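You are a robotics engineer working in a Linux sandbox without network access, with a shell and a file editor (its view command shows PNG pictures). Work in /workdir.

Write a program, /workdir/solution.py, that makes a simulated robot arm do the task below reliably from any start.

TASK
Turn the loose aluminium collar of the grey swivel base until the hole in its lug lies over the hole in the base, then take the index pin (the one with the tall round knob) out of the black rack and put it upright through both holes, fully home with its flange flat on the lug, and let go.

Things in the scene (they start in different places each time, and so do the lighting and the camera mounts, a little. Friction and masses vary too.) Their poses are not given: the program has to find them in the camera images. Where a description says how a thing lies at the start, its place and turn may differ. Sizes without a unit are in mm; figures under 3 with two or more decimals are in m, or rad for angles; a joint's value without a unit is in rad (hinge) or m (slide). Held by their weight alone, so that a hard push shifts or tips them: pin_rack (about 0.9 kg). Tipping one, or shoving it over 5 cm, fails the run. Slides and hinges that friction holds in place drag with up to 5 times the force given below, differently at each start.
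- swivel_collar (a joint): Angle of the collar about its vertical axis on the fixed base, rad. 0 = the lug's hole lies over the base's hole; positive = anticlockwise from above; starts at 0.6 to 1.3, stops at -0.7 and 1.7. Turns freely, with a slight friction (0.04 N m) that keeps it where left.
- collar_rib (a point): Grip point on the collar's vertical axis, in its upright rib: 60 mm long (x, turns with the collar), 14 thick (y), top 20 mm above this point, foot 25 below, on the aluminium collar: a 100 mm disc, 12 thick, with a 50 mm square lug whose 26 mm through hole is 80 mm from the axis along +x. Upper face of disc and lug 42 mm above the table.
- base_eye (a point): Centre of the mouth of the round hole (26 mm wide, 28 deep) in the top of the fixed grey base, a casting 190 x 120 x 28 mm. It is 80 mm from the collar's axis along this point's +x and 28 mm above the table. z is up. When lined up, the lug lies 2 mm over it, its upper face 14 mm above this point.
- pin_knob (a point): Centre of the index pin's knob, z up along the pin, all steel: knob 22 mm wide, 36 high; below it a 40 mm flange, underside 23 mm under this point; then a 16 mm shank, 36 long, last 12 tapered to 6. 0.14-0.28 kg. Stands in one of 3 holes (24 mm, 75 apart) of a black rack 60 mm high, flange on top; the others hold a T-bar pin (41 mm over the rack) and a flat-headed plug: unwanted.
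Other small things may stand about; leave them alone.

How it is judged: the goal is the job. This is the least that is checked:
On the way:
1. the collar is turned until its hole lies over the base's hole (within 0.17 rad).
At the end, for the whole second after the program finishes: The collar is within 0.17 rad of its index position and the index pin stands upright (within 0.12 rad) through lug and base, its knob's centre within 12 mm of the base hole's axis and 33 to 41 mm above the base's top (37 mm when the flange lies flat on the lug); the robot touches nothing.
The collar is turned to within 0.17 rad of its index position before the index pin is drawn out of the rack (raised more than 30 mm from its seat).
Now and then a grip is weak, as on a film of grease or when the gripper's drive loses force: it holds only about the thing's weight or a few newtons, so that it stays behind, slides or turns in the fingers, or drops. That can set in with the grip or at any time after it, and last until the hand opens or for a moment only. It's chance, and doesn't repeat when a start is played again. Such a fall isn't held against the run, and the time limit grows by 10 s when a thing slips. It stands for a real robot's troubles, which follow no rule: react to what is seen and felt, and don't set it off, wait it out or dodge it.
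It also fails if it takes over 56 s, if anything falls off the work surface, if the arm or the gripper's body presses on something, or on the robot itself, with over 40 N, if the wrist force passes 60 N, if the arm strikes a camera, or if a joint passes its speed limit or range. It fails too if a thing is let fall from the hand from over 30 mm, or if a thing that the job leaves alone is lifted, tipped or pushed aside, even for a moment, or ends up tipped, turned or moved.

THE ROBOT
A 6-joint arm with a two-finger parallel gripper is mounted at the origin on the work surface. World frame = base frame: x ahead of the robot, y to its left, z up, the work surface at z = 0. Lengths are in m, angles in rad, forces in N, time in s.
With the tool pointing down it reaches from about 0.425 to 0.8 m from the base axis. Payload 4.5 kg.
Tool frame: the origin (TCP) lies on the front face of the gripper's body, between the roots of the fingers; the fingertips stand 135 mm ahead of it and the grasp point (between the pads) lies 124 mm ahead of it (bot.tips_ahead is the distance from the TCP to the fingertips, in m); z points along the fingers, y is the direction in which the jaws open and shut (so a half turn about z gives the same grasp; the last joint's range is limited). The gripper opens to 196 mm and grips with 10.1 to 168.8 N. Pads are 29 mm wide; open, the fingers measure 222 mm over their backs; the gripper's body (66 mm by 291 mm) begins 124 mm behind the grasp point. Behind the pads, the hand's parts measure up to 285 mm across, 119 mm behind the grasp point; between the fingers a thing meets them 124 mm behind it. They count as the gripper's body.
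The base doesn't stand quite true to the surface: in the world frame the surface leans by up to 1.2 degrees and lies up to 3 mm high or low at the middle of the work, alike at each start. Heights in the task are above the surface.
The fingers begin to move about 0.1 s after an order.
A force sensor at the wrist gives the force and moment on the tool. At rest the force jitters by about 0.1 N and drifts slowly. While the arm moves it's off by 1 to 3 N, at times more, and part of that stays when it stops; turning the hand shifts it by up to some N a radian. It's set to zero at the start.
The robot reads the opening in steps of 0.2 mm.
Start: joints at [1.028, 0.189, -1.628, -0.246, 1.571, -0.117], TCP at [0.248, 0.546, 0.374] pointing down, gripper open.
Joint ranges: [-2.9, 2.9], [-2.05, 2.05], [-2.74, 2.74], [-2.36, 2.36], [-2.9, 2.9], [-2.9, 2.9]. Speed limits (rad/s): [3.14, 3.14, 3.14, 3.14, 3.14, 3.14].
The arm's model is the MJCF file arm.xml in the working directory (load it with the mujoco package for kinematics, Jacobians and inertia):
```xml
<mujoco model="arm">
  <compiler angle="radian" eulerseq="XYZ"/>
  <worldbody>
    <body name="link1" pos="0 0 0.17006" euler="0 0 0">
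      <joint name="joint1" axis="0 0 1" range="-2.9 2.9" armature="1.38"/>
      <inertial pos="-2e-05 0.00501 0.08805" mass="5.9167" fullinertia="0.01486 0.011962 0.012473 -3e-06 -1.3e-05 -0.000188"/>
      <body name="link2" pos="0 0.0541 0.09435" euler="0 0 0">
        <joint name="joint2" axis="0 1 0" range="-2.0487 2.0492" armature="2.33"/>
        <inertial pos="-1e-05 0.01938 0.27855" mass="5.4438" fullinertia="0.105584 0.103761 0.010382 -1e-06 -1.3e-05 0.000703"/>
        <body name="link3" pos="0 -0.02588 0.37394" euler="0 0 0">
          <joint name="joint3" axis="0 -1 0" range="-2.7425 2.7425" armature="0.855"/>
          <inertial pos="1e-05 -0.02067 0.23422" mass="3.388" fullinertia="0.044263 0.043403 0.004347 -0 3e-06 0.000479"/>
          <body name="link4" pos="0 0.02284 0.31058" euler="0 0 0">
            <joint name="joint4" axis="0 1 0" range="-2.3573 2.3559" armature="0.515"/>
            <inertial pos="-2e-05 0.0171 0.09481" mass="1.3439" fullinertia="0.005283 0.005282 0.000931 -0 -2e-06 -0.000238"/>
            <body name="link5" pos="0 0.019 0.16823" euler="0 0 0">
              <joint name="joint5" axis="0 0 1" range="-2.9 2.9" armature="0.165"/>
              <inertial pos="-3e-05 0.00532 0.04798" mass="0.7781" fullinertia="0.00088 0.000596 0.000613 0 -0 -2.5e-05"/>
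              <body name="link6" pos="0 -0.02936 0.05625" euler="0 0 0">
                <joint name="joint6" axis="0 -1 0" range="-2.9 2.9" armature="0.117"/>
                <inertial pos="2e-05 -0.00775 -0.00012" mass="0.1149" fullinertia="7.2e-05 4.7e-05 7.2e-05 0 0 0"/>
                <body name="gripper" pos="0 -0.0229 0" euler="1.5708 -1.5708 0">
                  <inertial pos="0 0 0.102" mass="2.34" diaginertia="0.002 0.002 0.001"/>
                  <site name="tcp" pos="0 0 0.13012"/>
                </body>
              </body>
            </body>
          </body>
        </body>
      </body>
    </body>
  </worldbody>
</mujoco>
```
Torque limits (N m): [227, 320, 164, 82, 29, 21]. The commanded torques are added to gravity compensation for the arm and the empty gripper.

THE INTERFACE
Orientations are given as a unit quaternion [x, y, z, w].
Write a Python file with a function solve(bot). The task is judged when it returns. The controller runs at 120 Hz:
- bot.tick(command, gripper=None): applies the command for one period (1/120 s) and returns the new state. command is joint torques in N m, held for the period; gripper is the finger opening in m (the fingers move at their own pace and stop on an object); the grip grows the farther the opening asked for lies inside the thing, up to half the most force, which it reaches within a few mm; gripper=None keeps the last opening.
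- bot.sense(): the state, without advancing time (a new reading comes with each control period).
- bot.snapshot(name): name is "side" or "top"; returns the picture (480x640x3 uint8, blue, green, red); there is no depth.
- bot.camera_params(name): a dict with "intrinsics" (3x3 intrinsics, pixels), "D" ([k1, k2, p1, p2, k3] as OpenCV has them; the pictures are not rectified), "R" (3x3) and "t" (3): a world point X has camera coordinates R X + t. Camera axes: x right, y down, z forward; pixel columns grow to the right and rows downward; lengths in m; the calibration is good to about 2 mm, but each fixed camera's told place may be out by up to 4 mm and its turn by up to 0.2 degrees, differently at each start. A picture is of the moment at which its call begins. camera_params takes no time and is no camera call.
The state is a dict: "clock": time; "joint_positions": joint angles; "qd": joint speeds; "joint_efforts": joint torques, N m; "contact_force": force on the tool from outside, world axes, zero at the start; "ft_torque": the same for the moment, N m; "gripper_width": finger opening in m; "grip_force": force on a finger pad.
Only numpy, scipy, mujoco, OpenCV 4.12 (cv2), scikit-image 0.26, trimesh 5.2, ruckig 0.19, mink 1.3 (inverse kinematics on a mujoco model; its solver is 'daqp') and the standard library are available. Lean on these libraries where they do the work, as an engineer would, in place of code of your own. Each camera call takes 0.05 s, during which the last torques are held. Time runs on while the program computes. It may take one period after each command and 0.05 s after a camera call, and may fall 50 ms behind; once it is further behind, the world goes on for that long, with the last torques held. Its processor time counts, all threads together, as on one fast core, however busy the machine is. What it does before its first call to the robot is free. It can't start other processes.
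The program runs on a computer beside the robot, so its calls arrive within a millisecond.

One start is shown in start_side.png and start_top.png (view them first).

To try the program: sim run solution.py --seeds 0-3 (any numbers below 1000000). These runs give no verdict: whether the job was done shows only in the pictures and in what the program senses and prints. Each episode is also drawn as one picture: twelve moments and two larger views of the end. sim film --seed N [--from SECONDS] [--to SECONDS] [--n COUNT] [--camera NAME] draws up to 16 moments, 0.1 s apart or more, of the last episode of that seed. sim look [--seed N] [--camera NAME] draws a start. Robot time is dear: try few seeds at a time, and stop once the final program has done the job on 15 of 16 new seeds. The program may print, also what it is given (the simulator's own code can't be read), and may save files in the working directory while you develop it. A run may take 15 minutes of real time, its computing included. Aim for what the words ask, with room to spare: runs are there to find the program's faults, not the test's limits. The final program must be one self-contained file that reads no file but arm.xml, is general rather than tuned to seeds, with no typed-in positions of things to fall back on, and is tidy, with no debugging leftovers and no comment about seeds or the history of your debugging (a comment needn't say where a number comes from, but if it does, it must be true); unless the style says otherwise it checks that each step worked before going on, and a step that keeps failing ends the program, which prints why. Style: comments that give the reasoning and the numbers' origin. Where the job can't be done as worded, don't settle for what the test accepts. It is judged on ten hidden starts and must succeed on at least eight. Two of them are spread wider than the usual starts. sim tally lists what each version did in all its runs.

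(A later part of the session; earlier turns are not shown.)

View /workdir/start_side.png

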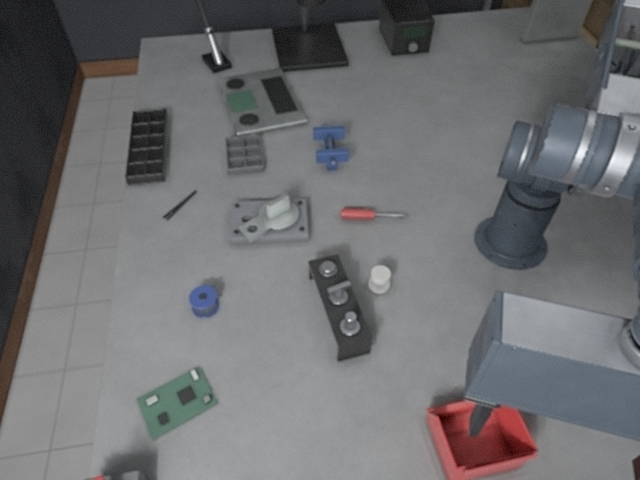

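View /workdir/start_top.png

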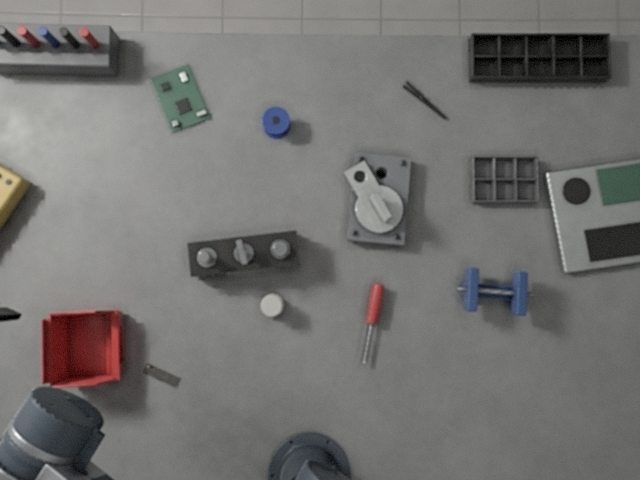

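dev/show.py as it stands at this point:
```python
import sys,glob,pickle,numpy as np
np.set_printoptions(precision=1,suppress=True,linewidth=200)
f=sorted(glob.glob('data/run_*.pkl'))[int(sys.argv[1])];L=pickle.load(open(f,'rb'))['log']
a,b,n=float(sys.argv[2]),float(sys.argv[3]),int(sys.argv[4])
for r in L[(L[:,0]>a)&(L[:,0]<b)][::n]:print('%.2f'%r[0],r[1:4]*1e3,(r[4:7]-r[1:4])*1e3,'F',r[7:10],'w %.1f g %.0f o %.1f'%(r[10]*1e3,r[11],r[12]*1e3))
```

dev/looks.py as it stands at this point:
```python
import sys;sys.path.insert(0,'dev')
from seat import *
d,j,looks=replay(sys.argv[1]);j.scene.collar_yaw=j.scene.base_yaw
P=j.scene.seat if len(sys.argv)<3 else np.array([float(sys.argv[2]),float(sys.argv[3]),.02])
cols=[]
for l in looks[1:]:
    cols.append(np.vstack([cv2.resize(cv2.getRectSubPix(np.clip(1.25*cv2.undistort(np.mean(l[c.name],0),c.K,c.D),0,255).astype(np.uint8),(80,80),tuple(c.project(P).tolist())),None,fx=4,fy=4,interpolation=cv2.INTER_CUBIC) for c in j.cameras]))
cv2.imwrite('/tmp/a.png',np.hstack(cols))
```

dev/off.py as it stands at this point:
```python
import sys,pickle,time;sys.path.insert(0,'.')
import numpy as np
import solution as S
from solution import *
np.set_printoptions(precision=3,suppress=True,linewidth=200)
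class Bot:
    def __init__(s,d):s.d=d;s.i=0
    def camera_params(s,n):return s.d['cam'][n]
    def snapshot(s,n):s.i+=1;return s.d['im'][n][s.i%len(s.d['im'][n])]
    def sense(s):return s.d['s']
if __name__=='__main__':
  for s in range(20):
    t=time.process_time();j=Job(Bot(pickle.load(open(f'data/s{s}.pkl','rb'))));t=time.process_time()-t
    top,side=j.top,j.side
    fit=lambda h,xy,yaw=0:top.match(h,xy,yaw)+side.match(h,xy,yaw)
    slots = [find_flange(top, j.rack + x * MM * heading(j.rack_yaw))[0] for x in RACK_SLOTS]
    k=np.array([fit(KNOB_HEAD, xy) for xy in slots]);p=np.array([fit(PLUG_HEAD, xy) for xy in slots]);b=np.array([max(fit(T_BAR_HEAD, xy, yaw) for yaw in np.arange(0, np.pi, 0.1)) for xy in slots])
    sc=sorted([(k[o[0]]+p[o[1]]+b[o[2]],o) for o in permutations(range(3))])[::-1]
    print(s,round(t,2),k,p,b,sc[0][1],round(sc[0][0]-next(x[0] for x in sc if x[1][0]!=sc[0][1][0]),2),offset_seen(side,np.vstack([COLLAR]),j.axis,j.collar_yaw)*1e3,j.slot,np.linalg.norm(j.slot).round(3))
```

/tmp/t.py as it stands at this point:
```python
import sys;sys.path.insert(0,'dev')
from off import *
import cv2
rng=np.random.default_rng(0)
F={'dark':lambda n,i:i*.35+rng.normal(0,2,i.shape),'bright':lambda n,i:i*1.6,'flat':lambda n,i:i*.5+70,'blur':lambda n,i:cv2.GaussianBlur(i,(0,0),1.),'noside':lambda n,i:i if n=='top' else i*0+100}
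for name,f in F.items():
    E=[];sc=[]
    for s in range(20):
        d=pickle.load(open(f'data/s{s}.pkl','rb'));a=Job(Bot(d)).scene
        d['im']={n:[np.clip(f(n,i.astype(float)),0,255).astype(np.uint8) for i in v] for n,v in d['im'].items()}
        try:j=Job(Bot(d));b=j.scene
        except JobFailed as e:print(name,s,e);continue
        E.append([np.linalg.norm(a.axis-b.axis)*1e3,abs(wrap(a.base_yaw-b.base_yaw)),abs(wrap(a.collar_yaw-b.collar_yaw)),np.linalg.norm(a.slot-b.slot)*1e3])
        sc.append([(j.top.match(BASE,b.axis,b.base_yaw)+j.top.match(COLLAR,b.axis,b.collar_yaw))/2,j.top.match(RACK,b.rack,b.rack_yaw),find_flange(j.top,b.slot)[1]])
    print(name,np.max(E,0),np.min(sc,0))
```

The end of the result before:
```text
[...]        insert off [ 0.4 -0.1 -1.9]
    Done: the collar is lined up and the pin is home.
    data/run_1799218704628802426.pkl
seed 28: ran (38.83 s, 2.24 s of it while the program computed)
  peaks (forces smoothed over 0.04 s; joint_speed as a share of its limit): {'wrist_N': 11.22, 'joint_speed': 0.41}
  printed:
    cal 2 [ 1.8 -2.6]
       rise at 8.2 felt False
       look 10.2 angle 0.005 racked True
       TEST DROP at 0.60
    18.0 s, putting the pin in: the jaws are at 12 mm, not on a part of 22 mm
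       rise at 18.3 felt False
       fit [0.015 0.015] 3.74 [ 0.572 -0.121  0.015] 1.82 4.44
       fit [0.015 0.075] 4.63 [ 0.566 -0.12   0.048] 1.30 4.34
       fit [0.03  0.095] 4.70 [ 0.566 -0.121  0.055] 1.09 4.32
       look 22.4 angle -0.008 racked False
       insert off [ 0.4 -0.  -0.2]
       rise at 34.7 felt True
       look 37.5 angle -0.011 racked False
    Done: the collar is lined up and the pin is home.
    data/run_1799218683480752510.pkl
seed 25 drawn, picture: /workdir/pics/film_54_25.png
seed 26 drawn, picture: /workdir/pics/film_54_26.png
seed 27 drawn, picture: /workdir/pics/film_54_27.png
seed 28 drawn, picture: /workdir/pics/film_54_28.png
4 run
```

```bash
cd /workdir; python dev/show.py -1 25 37.2 12 | cut -c1-110; sim film --seed 27 --from 24.5 --to 38.5 --n 12; python dev/looks.py data/run_1799218704628802426.pkl .6 .03
```

View /tmp/a.png

View /workdir/pics/part_2_27.png

```text
25.01 [621.9  42.9  44. ] [0.  0.  0.1] F [-0.1  0.1  0.1] w 42.1 g 0 o 42.0
25.11 [621.9  42.9  40.1] [0.  0.1 0.1] F [-0.3  0.2  0.3] w 42.1 g 0 o 42.0
25.21 [621.9  42.9  36.1] [0.1 0.1 0.1] F [-0.1 -0.1  0.1] w 42.1 g 0 o 42.0
25.31 [621.9  42.9  32.1] [-0.   0.1  0. ] F [-0.  0. -0.] w 42.1 g 0 o 42.0
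25.41 [621.9  42.9  28.1] [0.1 0.1 0.1] F [-0.1  0.   0.2] w 42.1 g 0 o 42.0
25.51 [621.9  42.9  24.1] [0.  0.1 0.1] F [ 0.1 -0.   0.1] w 42.1 g 0 o 42.0
25.61 [621.9  42.9  20.5] [0.  0.1 0. ] F [-0.   0.1 -1.2] w 42.1 g 0 o 42.0
25.71 [621.9  42.9  20.1] [0.1 0.1 0.1] F [-0.2 -0.1 -0.1] w 42.1 g 0 o 42.0
25.81 [621.9  42.9  20.1] [0.  0.1 0.1] F [-0.2 -0.1 -0. ] w 42.1 g 0 o 42.0
25.91 [621.9  42.9  20.1] [0.1 0.1 0.1] F [-0.1 -0.1  0.1] w 42.1 g 0 o 39.0
26.01 [621.9  42.9  20.1] [0.  0.1 0. ] F [-0.  -0.1  0. ] w 40.3 g 0 o 35.0
26.11 [621.9  42.9  20.1] [0.  0.1 0. ] F [-0.  -0.1  0. ] w 36.7 g 0 o 31.0
26.21 [621.9  42.9  20.1] [0.  0.1 0. ] F [-0.2 -0.3  0.1] w 32.6 g 0 o 27.0
26.31 [621.9  42.9  20.1] [0.  0.1 0. ] F [-0.3 -0.2  0.2] w 28.8 g 0 o 23.0
26.41 [621.9  42.9  20.1] [0.  0.1 0.1] F [-0.3 -0.3  0.2] w 24.7 g 0 o 19.0
26.51 [621.9  42.9  20.1] [0.  0.1 0. ] F [ 0.2 -0.   0.4] w 21.1 g 46 o 15.0
26.61 [621.9  42.9  20.1] [0.  0.1 0.1] F [-0.   0.1  0.6] w 20.7 g 84 o 12.3
26.71 [621.9  42.9  20.1] [0.  0.1 0.1] F [0.  0.2 0.5] w 20.7 g 84 o 12.3
26.81 [621.9  42.9  20.1] [0.  0.1 0.1] F [0.  0.  0.6] w 20.7 g 84 o 12.3
26.91 [621.9  42.9  20.1] [0.  0.1 0. ] F [0.  0.2 0.5] w 20.7 g 84 o 12.3
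27.01 [621.9  42.9  21.6] [-0.1  0.1 -1.2] F [ 0.5  0.1 -3.4] w 20.7 g 84 o 12.3
27.11 [621.9  42.9  28.7] [-0.7 -0.2 -2.2] F [-0.5  0.1 -2.9] w 20.7 g 84 o 12.3
27.21 [621.9  42.9  36.7] [-0.4 -0.3 -1.3] F [-0.1 -0.1 -2.7] w 20.7 g 84 o 12.3
27.31 [621.9  42.9  44.7] [-0.2 -0.3 -0.8] F [ 0.3 -0.3 -2.6] w 20.7 g 84 o 12.3
27.41 [621.9  42.9  52.7] [-0.3 -0.3 -0.6] F [ 0.2  0.3 -2.9] w 20.7 g 84 o 12.3
27.51 [621.9  42.9  59.1] [-0.2 -0.3 -0.3] F [ 0.   0.  -0.6] w 20.7 g 84 o 12.3
27.61 [621.9  42.9  60.1] [-0.3 -0.4 -0.4] F [-0.1 -0.  -2.9] w 20.7 g 84 o 12.3
27.71 [621.9  42.9  62.6] [-0.3 -0.3 -0.4] F [ 0.2  0.1 -5.3] w 20.7 g 84 o 12.3
27.81 [621.9  42.9  75.1] [-0.2 -0.3 -0.3] F [ 0.  -0.2 -5.9] w 20.7 g 84 o 12.3
27.91 [621.9  42.9  99.1] [-0.  -0.2 -0.2] F [ 0.9  0.5 -4.3] w 20.7 g 84 o 12.3
28.01 [621.9  42.9 128.8] [ 0.1 -0.1 -0. ] F [ 0.3  0.5 -2.1] w 20.7 g 84 o 12.3
28.11 [621.9  42.9 158.3] [0.  0.2 0. ] F [-0.2 -0.1 -1.9] w 20.0 g 84 o 12.3
28.21 [621.9  42.9 181.5] [0.  0.2 0.1] F [ 0.1 -0.2  0.1] w 20.0 g 84 o 12.3
28.31 [621.9  42.9 193. ] [-0.   0.2  0.2] F [ 0.2 -0.2  0.4] w 20.0 g 84 o 12.3
28.41 [621.9  42.9 195. ] [-0.1  0.2  0. ] F [-0.1  0.  -2.2] w 20.0 g 84 o 12.3
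28.51 [621.8  42.7 195. ] [0.  0.4 0.3] F [ 0.   0.  -3.2] w 20.0 g 84 o 12.3
28.61 [621.3  41.1 195. ] [-0.1  0.4  1.2] F [-0.1  0.1 -2.6] w 20.0 g 84 o 12.3
28.71 [620.2  37.5 195. ] [-0.2  0.3  1.2] F [ 0.1  0.1 -2.7] w 20.0 g 84 o 12.3
28.81 [618.3  31.8 195. ] [-0.2  0.3  0.6] F [-0.5  0.1 -2.9] w 20.0 g 84 o 12.3
28.91 [615.7  24.2 195. ] [-0.1  0.2  0.4] F [ 0.1 -0.1 -3.1] w 20.0 g 84 o 12.3
29.01 [612.2  14.7 195. ] [0.  0.2 0.3] F [-0.2 -0.2 -2.5] w 20.0 g 84 o 12.3
29.11 [607.9   3.6 195. ] [0.  0.2 0.1] F [ 0.4 -0.3 -2. ] w 20.0 g 84 o 12.3
29.21 [603.2  -8.  195. ] [0.1 0.3 0.1] F [-0.2  0.5 -2.4] w 20.0 g 84 o 12.3
29.31 [598.3 -19.4 195. ] [0.1 0.2 0.1] F [ 0.5  0.3 -1.9] w 20.0 g 84 o 12.3
29.41 [593.2 -30.6 195. ] [0.1 0.2 0.1] F [ 0.8 -0.4 -2.4] w 20.0 g 84 o 12.3
29.51 [587.8 -41.6 195. ] [0.2 0.2 0.2] F [ 0.5 -0.2 -2.5] w 20.0 g 84 o 12.3
29.61 [582.2 -52.5 195. ] [1.  0.2 0.1] F [ 1.  -0.5 -1.4] w 20.0 g 84 o 12.3
29.71 [576.5 -63.1 195. ] [ 0.1  0.3 -0.6] F [-0.2 -0.2 -2.2] w 20.0 g 84 o 12.3
29.81 [570.5 -73.5 195. ] [ 0.   0.3 -0.3] F [ 0.1 -0.4 -1.9] w 20.0 g 84 o 12.3
29.91 [564.4 -83.7 195. ] [ 0.   0.2 -0.2] F [ 0.7  0.4 -2.5] w 20.0 g 84 o 12.3
30.01 [558.1 -93.8 195. ] [ 0.   0.2 -0.2] F [ 0.2  0.1 -2.7] w 20.0 g 84 o 12.3
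30.11 [ 551.7 -103.6  195. ] [-0.   0.2 -0.2] F [-0.2  0.1 -2.1] w 20.0 g 84 o 12.3
30.21 [ 545.  -113.2  195. ] [-0.   0.2 -0.2] F [ 0.3  0.5 -1.6] w 20.0 g 84 o 12.3
30.31 [ 538.1 -122.6  195.1] [-0.   0.2 -0.1] F [ 0.7  0.4 -1.8] w 20.0 g 84 o 12.3
30.41 [ 531.  -131.7  195.1] [-0.1  0.1 -0.1] F [ 0.3 -0.  -2.4] w 20.0 g 84 o 12.3
30.51 [ 524.3 -140.3  195. ] [-0.1  0.1 -0.1] F [-0.5 -0.  -2.4] w 20.0 g 84 o 12.3
30.61 [ 518.5 -147.6  194.8] [-0.1  0.1 -0.1] F [-0.8 -0.3 -3.2] w 20.0 g 84 o 12.3
30.71 [ 513.8 -153.2  194.7] [-0.1  0.  -0.1] F [-0.3 -0.1 -2.4] w 20.0 g 84 o 12.3
30.81 [ 510.1 -157.4  194.7] [-0.1  0.  -0. ] F [-0.6 -0.  -2.7] w 20.0 g 84 o 12.3
30.91 [ 507.5 -160.1  194.9] [-0.1 -0.  -0. ] F [-0.9 -0.4 -2.4] w 20.0 g 84 o 12.3
31.01 [ 506.1 -161.4  195. ] [-0.1 -0.  -0. ] F [-0.8 -0.5 -2.7] w 20.0 g 84 o 12.3
31.11 [ 505.9 -161.7  195. ] [-0. -0.  0.] F [-0.2 -0.3 -2.5] w 20.0 g 84 o 12.3
31.21 [ 505.9 -161.7  193.8] [-0.2 -0.   0.7] F [-0.2 -0.4 -0.3] w 20.0 g 84 o 12.3
31.31 [ 505.9 -161.7  184.5] [-0.2 -0.   1.2] F [ 0.1 -0.6  0.7] w 20.0 g 84 o 12.3
31.41 [ 505.9 -161.7  167.1] [-0.2 -0.   0.6] F [ 0.1 -0.2 -1.7] w 20.0 g 84 o 12.3
31.51 [ 505.9 -161.7  150.5] [-0.1  0.   0.4] F [-0.2 -0.4 -4.2] w 20.0 g 84 o 12.3
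31.61 [ 505.9 -161.7  143. ] [-0.   0.   0.3] F [-0.4 -0.4 -4.3] w 20.0 g 84 o 12.3
31.71 [ 505.9 -161.7  142.4] [0.1 0.  0.2] F [-0.3 -0.5 -2.1] w 20.0 g 84 o 12.3
31.81 [ 505.9 -161.7  142.4] [0.1 0.  0.1] F [-0.2 -0.5 -2.2] w 20.0 g 84 o 12.3
31.91 [ 505.9 -161.7  141.7] [0.1 0.  0.1] F [-0.1  0.   1.6] w 20.0 g 84 o 12.3
32.01 [ 505.9 -161.7  138.4] [-0. -0.  0.] F [-0.2  0.2 -0. ] w 20.0 g 84 o 12.3
32.11 [ 505.9 -161.7  134.9] [0.  0.  0.1] F [ 0.1 -0.1  0.2] w 20.0 g 84 o 12.3
32.21 [ 505.9 -161.7  131.4] [0.  0.  0.1] F [ 0.2 -0.2  0. ] w 20.0 g 84 o 12.3
32.31 [ 505.9 -161.7  127.9] [0.  0.  0.1] F [-0.2 -0.4 -0.3] w 20.0 g 84 o 12.3
32.41 [ 505.9 -161.7  124.4] [0.  0.  0.1] F [-0.1 -0.3 -0. ] w 20.0 g 84 o 12.3
32.51 [ 505.9 -161.7  120.9] [ 0.  -0.   0.1] F [0.3 0.  0.2] w 20.0 g 84 o 12.3
32.61 [ 505.9 -161.7  117.4] [0.1 0.  0.1] F [0.2 0.  0.3] w 20.0 g 84 o 12.3
32.71 [ 505.9 -161.7  113.9] [0.  0.  0.1] F [ 0.4 -0.1 -0.2] w 20.0 g 84 o 12.3
32.81 [ 505.9 -161.7  110.4] [ 0.  -0.   0.1] F [0.4 0.1 0.2] w 20.0 g 84 o 12.3
32.91 [ 505.9 -161.7  106.9] [0. 0. 0.] F [ 0.3  0.1 -0.1] w 20.0 g 84 o 12.3
33.01 [ 505.9 -161.6  103.4] [ 0.5 -0.2  0.8] F [-0.7  1.5  5.9] w 20.0 g 84 o 12.3
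33.11 [ 505.9 -161.6  102.2] [ 1.2 -0.6  1.7] F [-0.1  1.7  8. ] w 20.0 g 84 o 12.3
33.21 [ 505.8 -161.4  101.1] [ 1.5 -0.7  2.5] F [-1.3  2.3 11.5] w 20.0 g 84 o 12.3
33.31 [ 505.8 -161.4  101.7] [ 1.4 -0.8  1.6] F [0.1 1.  7.3] w 20.0 g 84 o 12.3
33.41 [ 505.8 -161.4  109.8] [-1.4  0.3 -2.7] F [-1.   0.2 -3.2] w 20.0 g 84 o 12.3
33.51 [ 505.8 -161.4  124.1] [-1.6  0.6 -2.9] F [-0.2  0.2 -0.6] w 20.0 g 84 o 12.3
33.61 [ 505.8 -161.4  137.2] [-0.9  0.6 -2. ] F [0.4 0.2 2.4] w 20.0 g 84 o 12.3
33.71 [ 505.8 -161.4  142.2] [-0.7  0.5 -1.4] F [0.1 0.2 1.6] w 20.0 g 84 o 12.3
33.81 [ 505.8 -161.2  142.4] [-0.6  0.2 -1. ] F [ 0.1 -0.4 -0.2] w 20.0 g 84 o 12.3
33.91 [ 506.3 -157.   142.4] [-0.2 -0.4 -0. ] F [-0.5 -0.9  0.2] w 20.0 g 84 o 12.3
34.01 [ 507.  -150.9  142.4] [ 0.2 -0.4  0.5] F [0.4 1.5 0.2] w 20.0 g 84 o 12.3
34.11 [ 507.1 -149.7  142.4] [ 0.1 -0.3  0.3] F [0.1 0.1 0.1] w 20.0 g 84 o 12.3
34.21 [ 507.1 -149.7  142.4] [ 0.1 -0.2  0.2] F [ 0.1 -0.2  0.1] w 20.0 g 84 o 12.3
34.31 [ 507.1 -149.7  142. ] [-0.  -0.   0.3] F [-0.  -0.1  0.1] w 20.0 g 84 o 12.3
34.41 [ 507.1 -149.7  138.9] [0.3 0.1 1.4] F [ 0.2 -0.2  0.4] w 20.0 g 84 o 12.3
34.51 [ 507.1 -149.7  135.4] [0.2 0.1 0.9] F [0.4 0.5 0. ] w 20.0 g 84 o 12.3
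34.61 [ 507.1 -149.7  132. ] [0.  0.1 0.4] F [0.1 0.1 0. ] w 20.0 g 84 o 12.3
34.71 [ 507.1 -149.7  128.5] [-0.   0.1  0.1] F [-0.  -0.3  0.2] w 20.0 g 84 o 12.3
34.81 [ 507.1 -149.7  125. ] [-0.   0.1  0. ] F [0.2 0.  0.1] w 20.0 g 84 o 12.3
34.91 [ 507.1 -149.7  121.5] [-0.1  0.1 -0.1] F [ 0.1  0.1 -0.1] w 20.0 g 84 o 12.3
35.01 [ 507.1 -149.7  118. ] [-0.1  0.1 -0.1] F [0.1 0.  0.2] w 20.0 g 84 o 12.3
35.11 [ 507.1 -149.7  114.5] [-0.1  0.1 -0.2] F [ 0.3  0.2 -0.2] w 20.0 g 84 o 12.3
35.21 [ 507.1 -149.7  111. ] [-0.1  0.1 -0.2] F [0.1 0.1 0. ] w 20.0 g 84 o 12.3
35.31 [ 507.1 -149.7  107.5] [-0.1  0.1 -0.2] F [ 0.1 -0.1  0. ] w 20.0 g 84 o 12.3
35.41 [ 507.1 -149.7  104. ] [-0.1  0.1 -0.2] F [ 0.1  0.  -0.2] w 20.0 g 84 o 12.3
35.51 [ 507.1 -149.6  101.1] [ 1.  -0.3  1.3] F [-0.3  1.6  2.3] w 20.0 g 84 o 12.3
35.61 [ 507.1 -149.6  100.1] [ 0.3 -0.2  0.5] F [ 0.2  0.1 -0.1] w 20.0 g 84 o 12.3
35.71 [ 507.1 -149.6   98.9] [-0.2  0.1 -0.1] F [-0.1  0.1 -0.2] w 20.0 g 84 o 12.3
35.81 [ 507.1 -149.6   97.7] [-0.   0.1 -0. ] F [ 0.1  0.3 -0.1] w 20.0 g 84 o 12.3
35.91 [ 507.1 -149.6   96.5] [ 0.   0.1 -0. ] F [0.3 0.4 0.2] w 20.0 g 84 o 12.3
36.01 [ 507.1 -149.6   95.3] [0.  0.1 0. ] F [0.1 0.4 0.3] w 20.0 g 84 o 12.3
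36.11 [ 507.1 -149.6   94.1] [ 0.   0.1 -0. ] F [0.2 0.5 0.3] w 20.0 g 84 o 12.3
36.21 [ 507.1 -149.6   92.9] [0.1 0.1 0. ] F [0.4 0.6 0.4] w 20.0 g 84 o 12.3
36.31 [ 507.1 -149.6   91.7] [0.1 0.1 0. ] F [0.3 1.  0.2] w 20.0 g 84 o 12.3
36.41 [ 507.1 -149.6   90.5] [0.1 0.1 0. ] F [0.3 1.1 0.3] w 20.0 g 84 o 12.3
36.51 [ 507.1 -149.5   89.3] [0.1 0.1 0.1] F [-0.3  2.3  3.3] w 20.0 g 84 o 12.3
36.61 [ 507.  -149.2   88.1] [ 0.6 -0.3  1. ] F [-1.7  4.1  8.7] w 20.0 g 84 o 12.3
36.71 [ 506.8 -148.7   87.1] [ 1.1 -0.4  1.7] F [-2.6  5.5 10.2] w 20.0 g 84 o 42.0
36.81 [ 506.8 -148.7   87.1] [ 1.  -0.4  1.6] F [-0.8  4.3 11.2] w 20.9 g 7 o 42.0
36.91 [ 506.8 -148.7   87.1] [-0.1  0.1 -0.4] F [-0.3  0.1  2.2] w 36.2 g 0 o 42.0
37.01 [ 506.8 -148.7   87.3] [-0.2  0.2 -0.8] F [0.  0.  2.6] w 41.4 g 0 o 42.0
37.11 [ 506.8 -148.7   92.4] [-0.8  0.1 -2. ] F [-0.2 -0.  -1.1] w 41.9 g 0 o 42.0
picture: /workdir/pics/part_2_27.png
```

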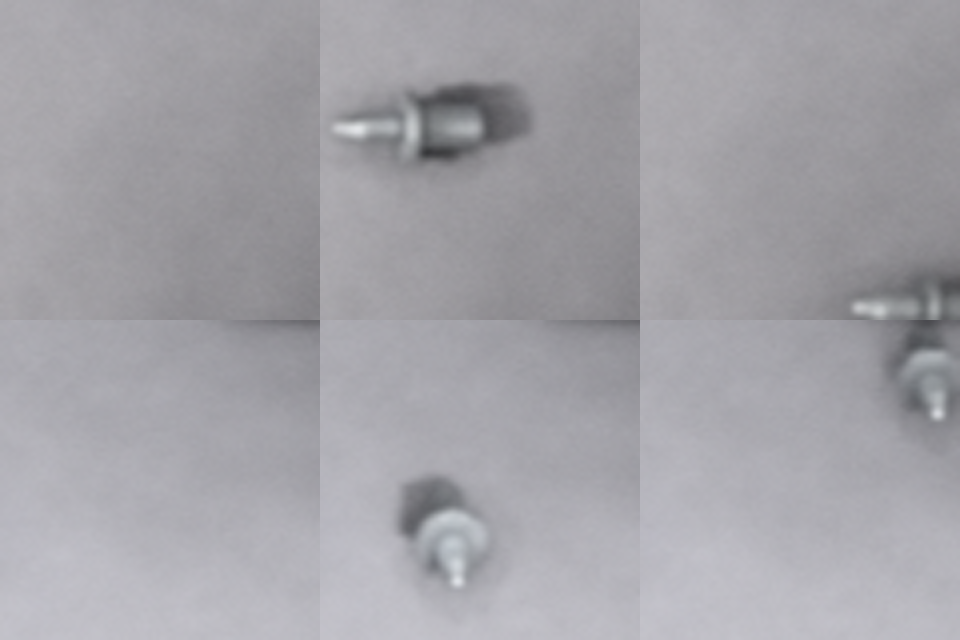

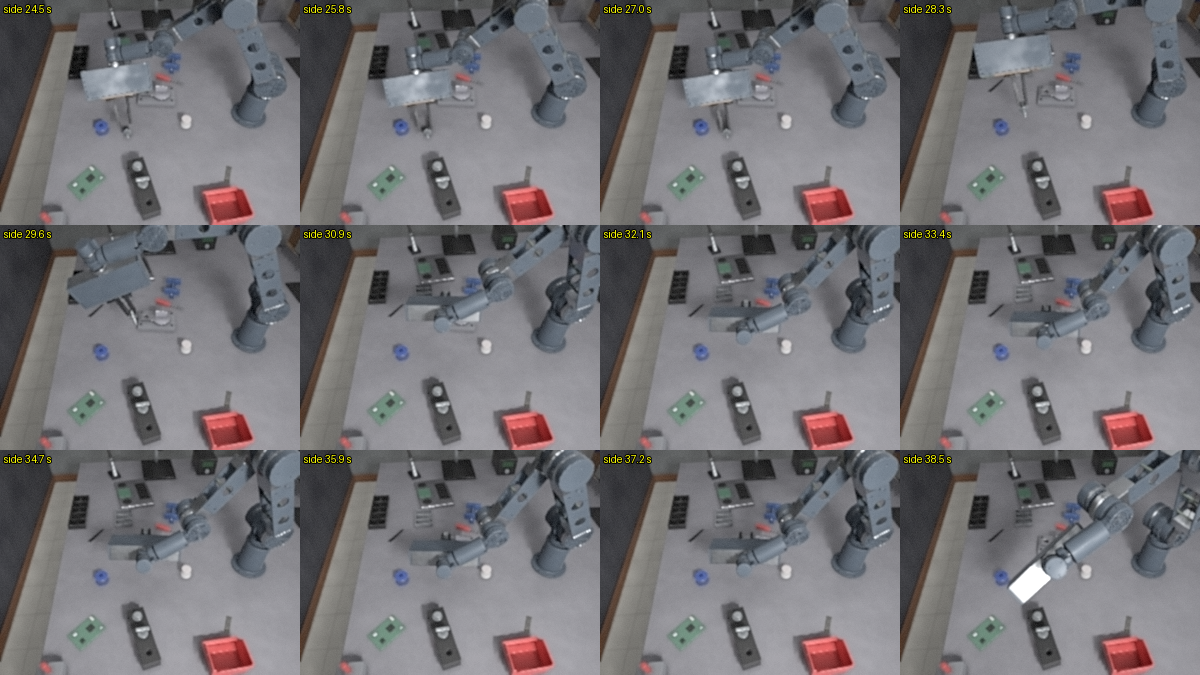

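```bash
cd /workdir; python -m pyflakes solution.py 2>&1 | head; sim run solution.py --seeds 100-107
```

```text
seed 100: ran (25.43 s, 0.11 s of it while the program computed)
  peaks (forces smoothed over 0.04 s; joint_speed as a share of its limit): {'wrist_N': 13.73, 'joint_speed': 0.41}
  printed:
    Done: the collar is lined up and the pin is home.
seed 101: ran (24.37 s, 0.12 s of it while the program computed)
  peaks (forces smoothed over 0.04 s; joint_speed as a share of its limit): {'wrist_N': 7.12, 'joint_speed': 0.41}
  printed:
    Done: the collar is lined up and the pin is home.
seed 102: ran (24.78 s, 0.12 s of it while the program computed)
  peaks (forces smoothed over 0.04 s; joint_speed as a share of its limit): {'wrist_N': 8.56, 'joint_speed': 0.41}
  printed:
    Done: the collar is lined up and the pin is home.
seed 103: ran (24.97 s, 0.13 s of it while the program computed)
  peaks (forces smoothed over 0.04 s; joint_speed as a share of its limit): {'wrist_N': 16.19, 'joint_speed': 0.41}
  printed:
    Done: the collar is lined up and the pin is home.
seed 104: ran (24.32 s, 0.12 s of it while the program computed)
  peaks (forces smoothed over 0.04 s; joint_speed as a share of its limit): {'wrist_N': 10.22, 'joint_speed': 0.41}
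  printed:
    Done: the collar is lined up and the pin is home.
seed 105: ran (24.58 s, 0.12 s of it while the program computed)
  peaks (forces smoothed over 0.04 s; joint_speed as a share of its limit): {'wrist_N': 9.47, 'joint_speed': 0.41}
  printed:
    Done: the collar is lined up and the pin is home.
seed 106: ran (24.47 s, 0.11 s of it while the program computed)
  peaks (forces smoothed over 0.04 s; joint_speed as a share of its limit): {'wrist_N': 13.01, 'joint_speed': 0.42}
  printed:
    Done: the collar is lined up and the pin is home.
seed 107: ran (32.02 s, 0.07 s of it while the program computed)
  peaks (forces smoothed over 0.04 s; joint_speed as a share of its limit): {'wrist_N': 13.16, 'joint_speed': 0.41}
  printed:
    15.1 s, putting the pin in: the grip is weak
    Done: the collar is lined up and the pin is home.
seed 100 drawn, picture: /workdir/pics/film_62_100.png
seed 101 drawn, picture: /workdir/pics/film_62_101.png
seed 102 drawn, picture: /workdir/pics/film_62_102.png
seed 103 drawn, picture: /workdir/pics/film_62_103.png
seed 104 drawn, picture: /workdir/pics/film_62_104.png
seed 105 drawn, picture: /workdir/pics/film_62_105.png
seed 106 drawn, picture: /workdir/pics/film_62_106.png
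seed 107 drawn, picture: /workdir/pics/film_62_107.png
8 run
```

```bash
cd /workdir; sim run solution.py --seeds 108-115; python - <<'E'
import cv2,glob,numpy as np
R=[]
for s in range(100,116):
    im=cv2.imread(glob.glob(f'pics/film_*_{s}.png')[-1]);h=im.shape[0]
    t=im[h-450:,:600][90:330,70:450];R.append(cv2.resize(t,None,fx=1.3,fy=1.3,interpolation=cv2.INTER_CUBIC))
cv2.imwrite('/tmp/a.png',np.vstack([np.hstack(R[i:i+4]) for i in range(0,16,4)]))
R=[]
for s in range(100,116):
    im=cv2.imread(glob.glob(f'pics/film_*_{s}.png')[-1]);h=im.shape[0]
    t=im[h-450:,600:][140:430,160:420];R.append(cv2.resize(t,None,fx=1.7,fy=1.7,interpolation=cv2.INTER_CUBIC))
cv2.imwrite('/tmp/b.png',np.vstack([np.hstack(R[i:i+4]) for i in range(0,16,4)]))
E
```

View /tmp/a.png

View /tmp/b.png

```text
seed 108: ran (25.97 s, 0.14 s of it while the program computed)
  peaks (forces smoothed over 0.04 s; joint_speed as a share of its limit): {'wrist_N': 11.51, 'joint_speed': 0.41}
  printed:
    Done: the collar is lined up and the pin is home.
seed 109: ran (24.54 s, 0.12 s of it while the program computed)
  peaks (forces smoothed over 0.04 s; joint_speed as a share of its limit): {'wrist_N': 11.49, 'joint_speed': 0.41}
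  printed:
    Done: the collar is lined up and the pin is home.
seed 110: ran (24.54 s, 0.07 s of it while the program computed)
  peaks (forces smoothed over 0.04 s; joint_speed as a share of its limit): {'wrist_N': 13.6, 'joint_speed': 0.41}
  printed:
    Done: the collar is lined up and the pin is home.
seed 111: ran (25.27 s, 0.16 s of it while the program computed)
  peaks (forces smoothed over 0.04 s; joint_speed as a share of its limit): {'wrist_N': 14.09, 'joint_speed': 0.41}
  printed:
    Done: the collar is lined up and the pin is home.
seed 112: ran (25.14 s, 0.09 s of it while the program computed)
  peaks (forces smoothed over 0.04 s; joint_speed as a share of its limit): {'wrist_N': 12.06, 'joint_speed': 0.41}
  printed:
    Done: the collar is lined up and the pin is home.
seed 113: ran (24.65 s, 0.2 s of it while the program computed)
  peaks (forces smoothed over 0.04 s; joint_speed as a share of its limit): {'wrist_N': 15.21, 'joint_speed': 0.41}
  printed:
    Done: the collar is lined up and the pin is home.
seed 114: ran (24.63 s, 0.13 s of it while the program computed)
  peaks (forces smoothed over 0.04 s; joint_speed as a share of its limit): {'wrist_N': 13.03, 'joint_speed': 0.41}
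  printed:
    Done: the collar is lined up and the pin is home.
seed 115: ran (30.94 s, 0.25 s of it while the program computed)
  peaks (forces smoothed over 0.04 s; joint_speed as a share of its limit): {'wrist_N': 9.96, 'joint_speed': 0.41}
  printed:
    14.4 s, putting the pin in: the grip is weak
    Done: the collar is lined up and the pin is home.
seed 108 drawn, picture: /workdir/pics/film_70_108.png
seed 109 drawn, picture: /workdir/pics/film_70_109.png
seed 110 drawn, picture: /workdir/pics/film_70_110.png
seed 111 drawn, picture: /workdir/pics/film_70_111.png
seed 112 drawn, picture: /workdir/pics/film_70_112.png
seed 113 drawn, picture: /workdir/pics/film_70_113.png
seed 114 drawn, picture: /workdir/pics/film_70_114.png
seed 115 drawn, picture: /workdir/pics/film_70_115.png
8 run
```

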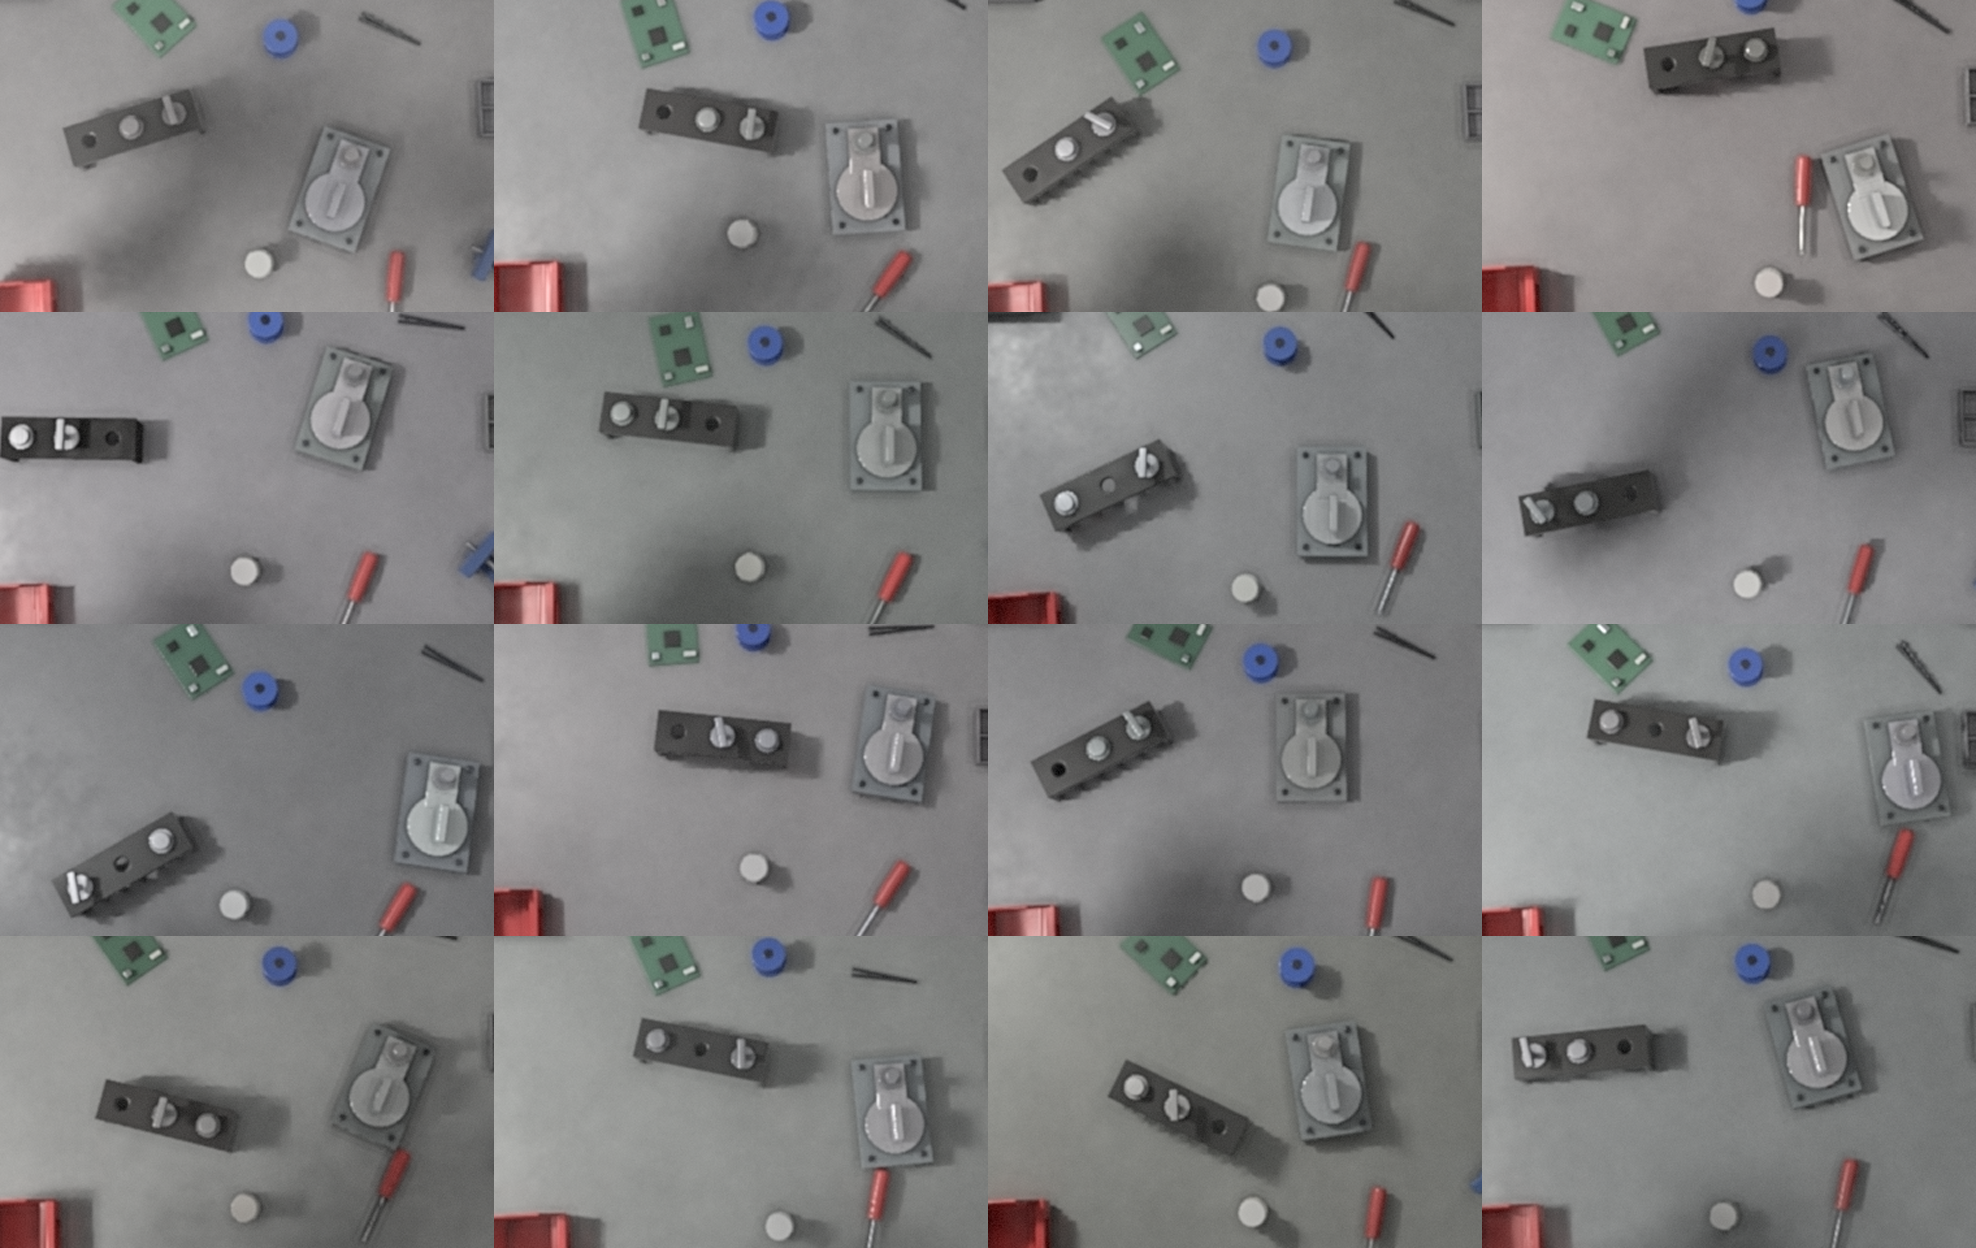

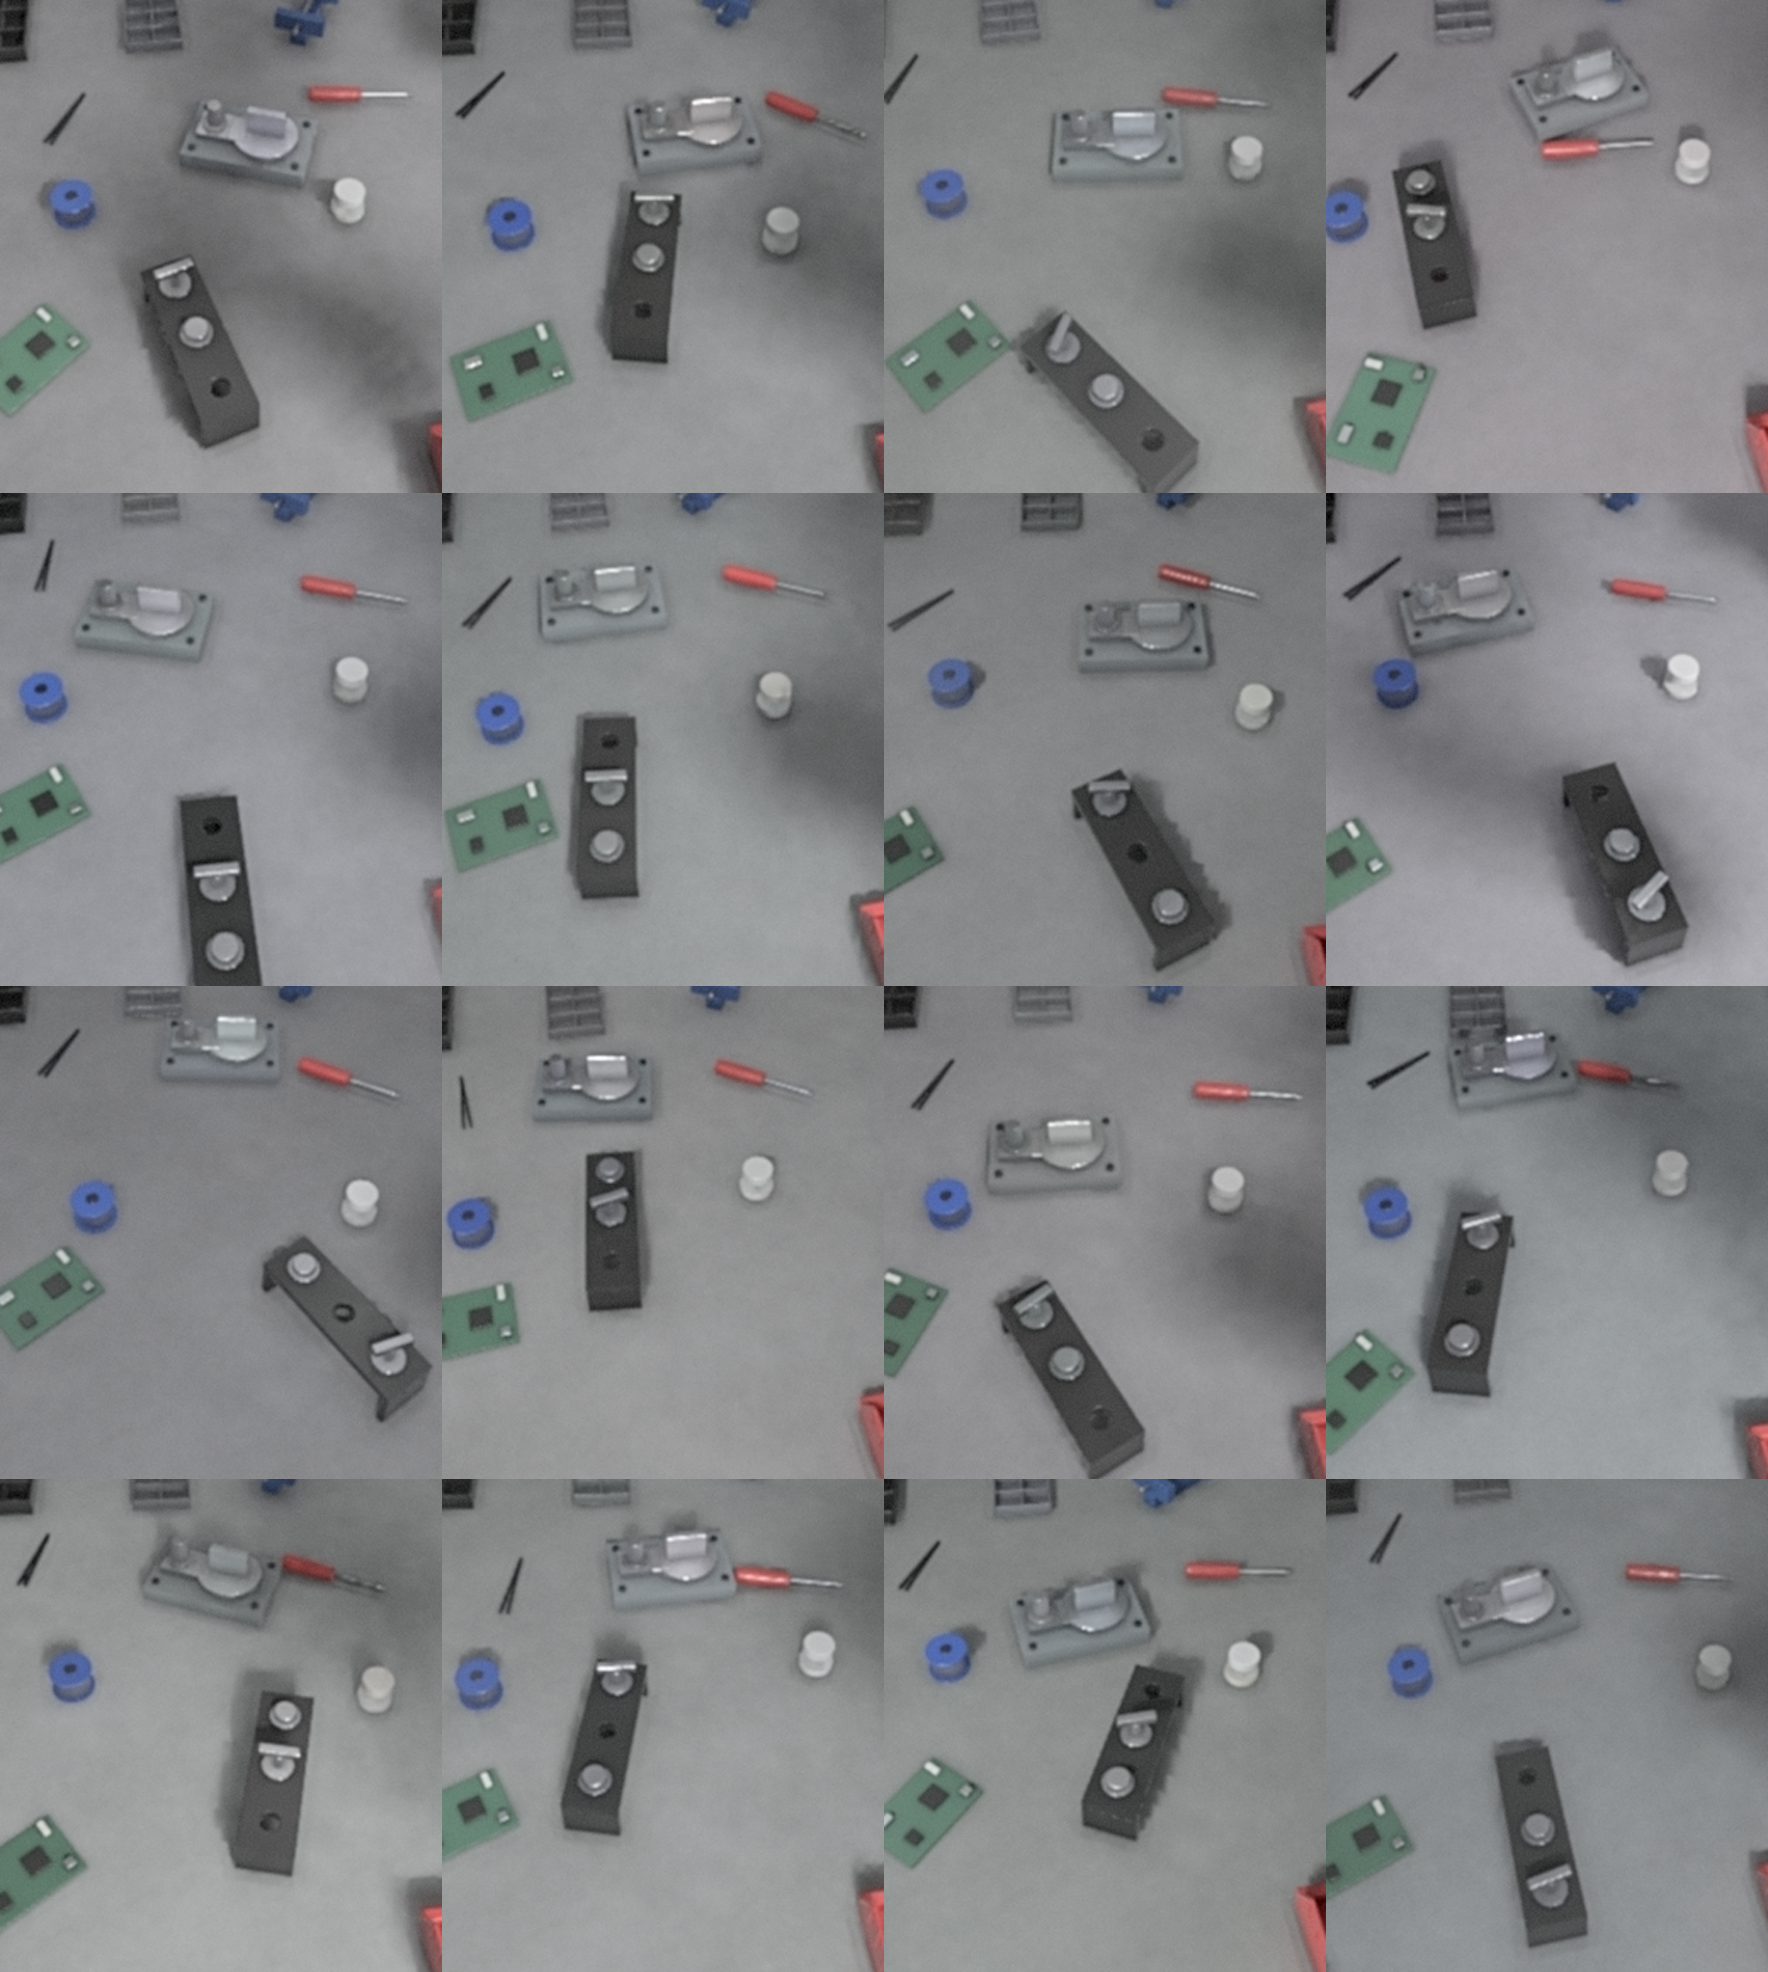

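```bash
cd /workdir; cat > /tmp/t.py <<'E'
import sys;sys.path.insert(0,'dev')
from off import *
rng=np.random.default_rng(1);j=Job(Bot(pickle.load(open('data/s0.pkl','rb'))));sc=j.scene;bad=n=0
while n<400:
    sc.axis=rng.uniform(.41,.74)*heading(rng.uniform(-.8,.05));sc.base_yaw=rng.uniform(-1,1);ang=rng.uniform(.5,1.5)
    sc.slot=rng.uniform(.41,.81)*heading(rng.uniform(.1,1));sc.rack_yaw=rng.uniform(.5,2.6);sc.rack=sc.slot+rng.choice([-.075,0,.075])*heading(sc.rack_yaw)
    if np.linalg.norm(sc.rack-sc.axis)<.24:continue
    n+=1;sc.collar_yaw=sc.base_yaw+ang;place=on_table(sc.axis,.068);az=np.arctan2(place[1],place[0])
    yaw=min(sc.collar_yaw,sc.collar_yaw+np.pi,key=lambda a:abs(wrap(a-ang/2-az)))
    q=j.planner.above(Pose(place,hand_down(yaw)),.044);ok=q is not None and j.arm.route(j.arm.home,q) is not None and j.arm.inverse(place,hand_down(yaw-ang),q) is not None
    sc.collar_yaw=sc.base_yaw;j.note_racked_pin();t=j.planner.insertion(j.pin)
    ok=ok and t is not None and j.arm.route(t.above_put,j.arm.home) is not None
    if not ok:bad+=1;print(np.linalg.norm(sc.axis),np.linalg.norm(sc.slot),np.linalg.norm(sc.seat[:2]),q is None,t is None)
print(bad,n)
E
python /tmp/t.py; sim tally; mv capture.py probe.py trial.py droptest.py misstest.py dev/; wc -l solution.py; grep -n -i "seed" solution.py
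```

```text
0 400
versions 1-4: 23 runs
version 5, droptest.py: 8 runs, on seeds 2-9; peak wrist force 6 N, highest fall 117 mm, largest shift of a thing to be left alone 0 mm
version 6, trial.py: 4 runs, on seeds 10-13; peak wrist force 38 N, highest fall 1 mm, largest shift of a thing to be left alone 0 mm
version 7, droptest.py: 4 runs, on seeds 12-15; peak wrist force 33 N, highest fall 93 mm, largest shift of a thing to be left alone 0 mm
version 8, droptest.py: 4 runs, on seeds 15-18; peak wrist force 17 N, highest fall 105 mm, largest shift of a thing to be left alone 1 mm
version 9, droptest.py: 2 runs, on seeds 20-21; peak wrist force 13 N, highest fall 93 mm, largest shift of a thing to be left alone 0 mm
version 10, droptest.py: 1 runs, on seeds 22; peak wrist force 55 N, highest fall 62 mm, largest shift of a thing to be left alone 15 mm
version 11, misstest.py: 1 runs, on seeds 23; peak wrist force 13 N, highest fall 0 mm, largest shift of a thing to be left alone 0 mm
version 12, misstest.py: 1 runs, on seeds 24; peak wrist force 15 N, highest fall 0 mm, largest shift of a thing to be left alone 0 mm
version 13, probe.py: 1 runs, on seeds 0; peak wrist force 7 N, highest fall 0 mm, largest shift of a thing to be left alone 0 mm
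version 14, droptest.py: 1 runs, on seeds 20; peak wrist force 14 N, highest fall 93 mm, largest shift of a thing to be left alone 0 mm
version 15, droptest.py: 4 runs, on seeds 25-28; peak wrist force 13 N, highest fall 118 mm, largest shift of a thing to be left alone 3 mm
version 16, solution.py as it stands: 16 runs, on seeds 100-115; peak wrist force 16 N, highest fall 0 mm, largest shift of a thing to be left alone 0 mm
1014 solution.py
395:                strategy="randtobest1bin", vectorized=True, updating="deferred", polish=False, seed=0))
```

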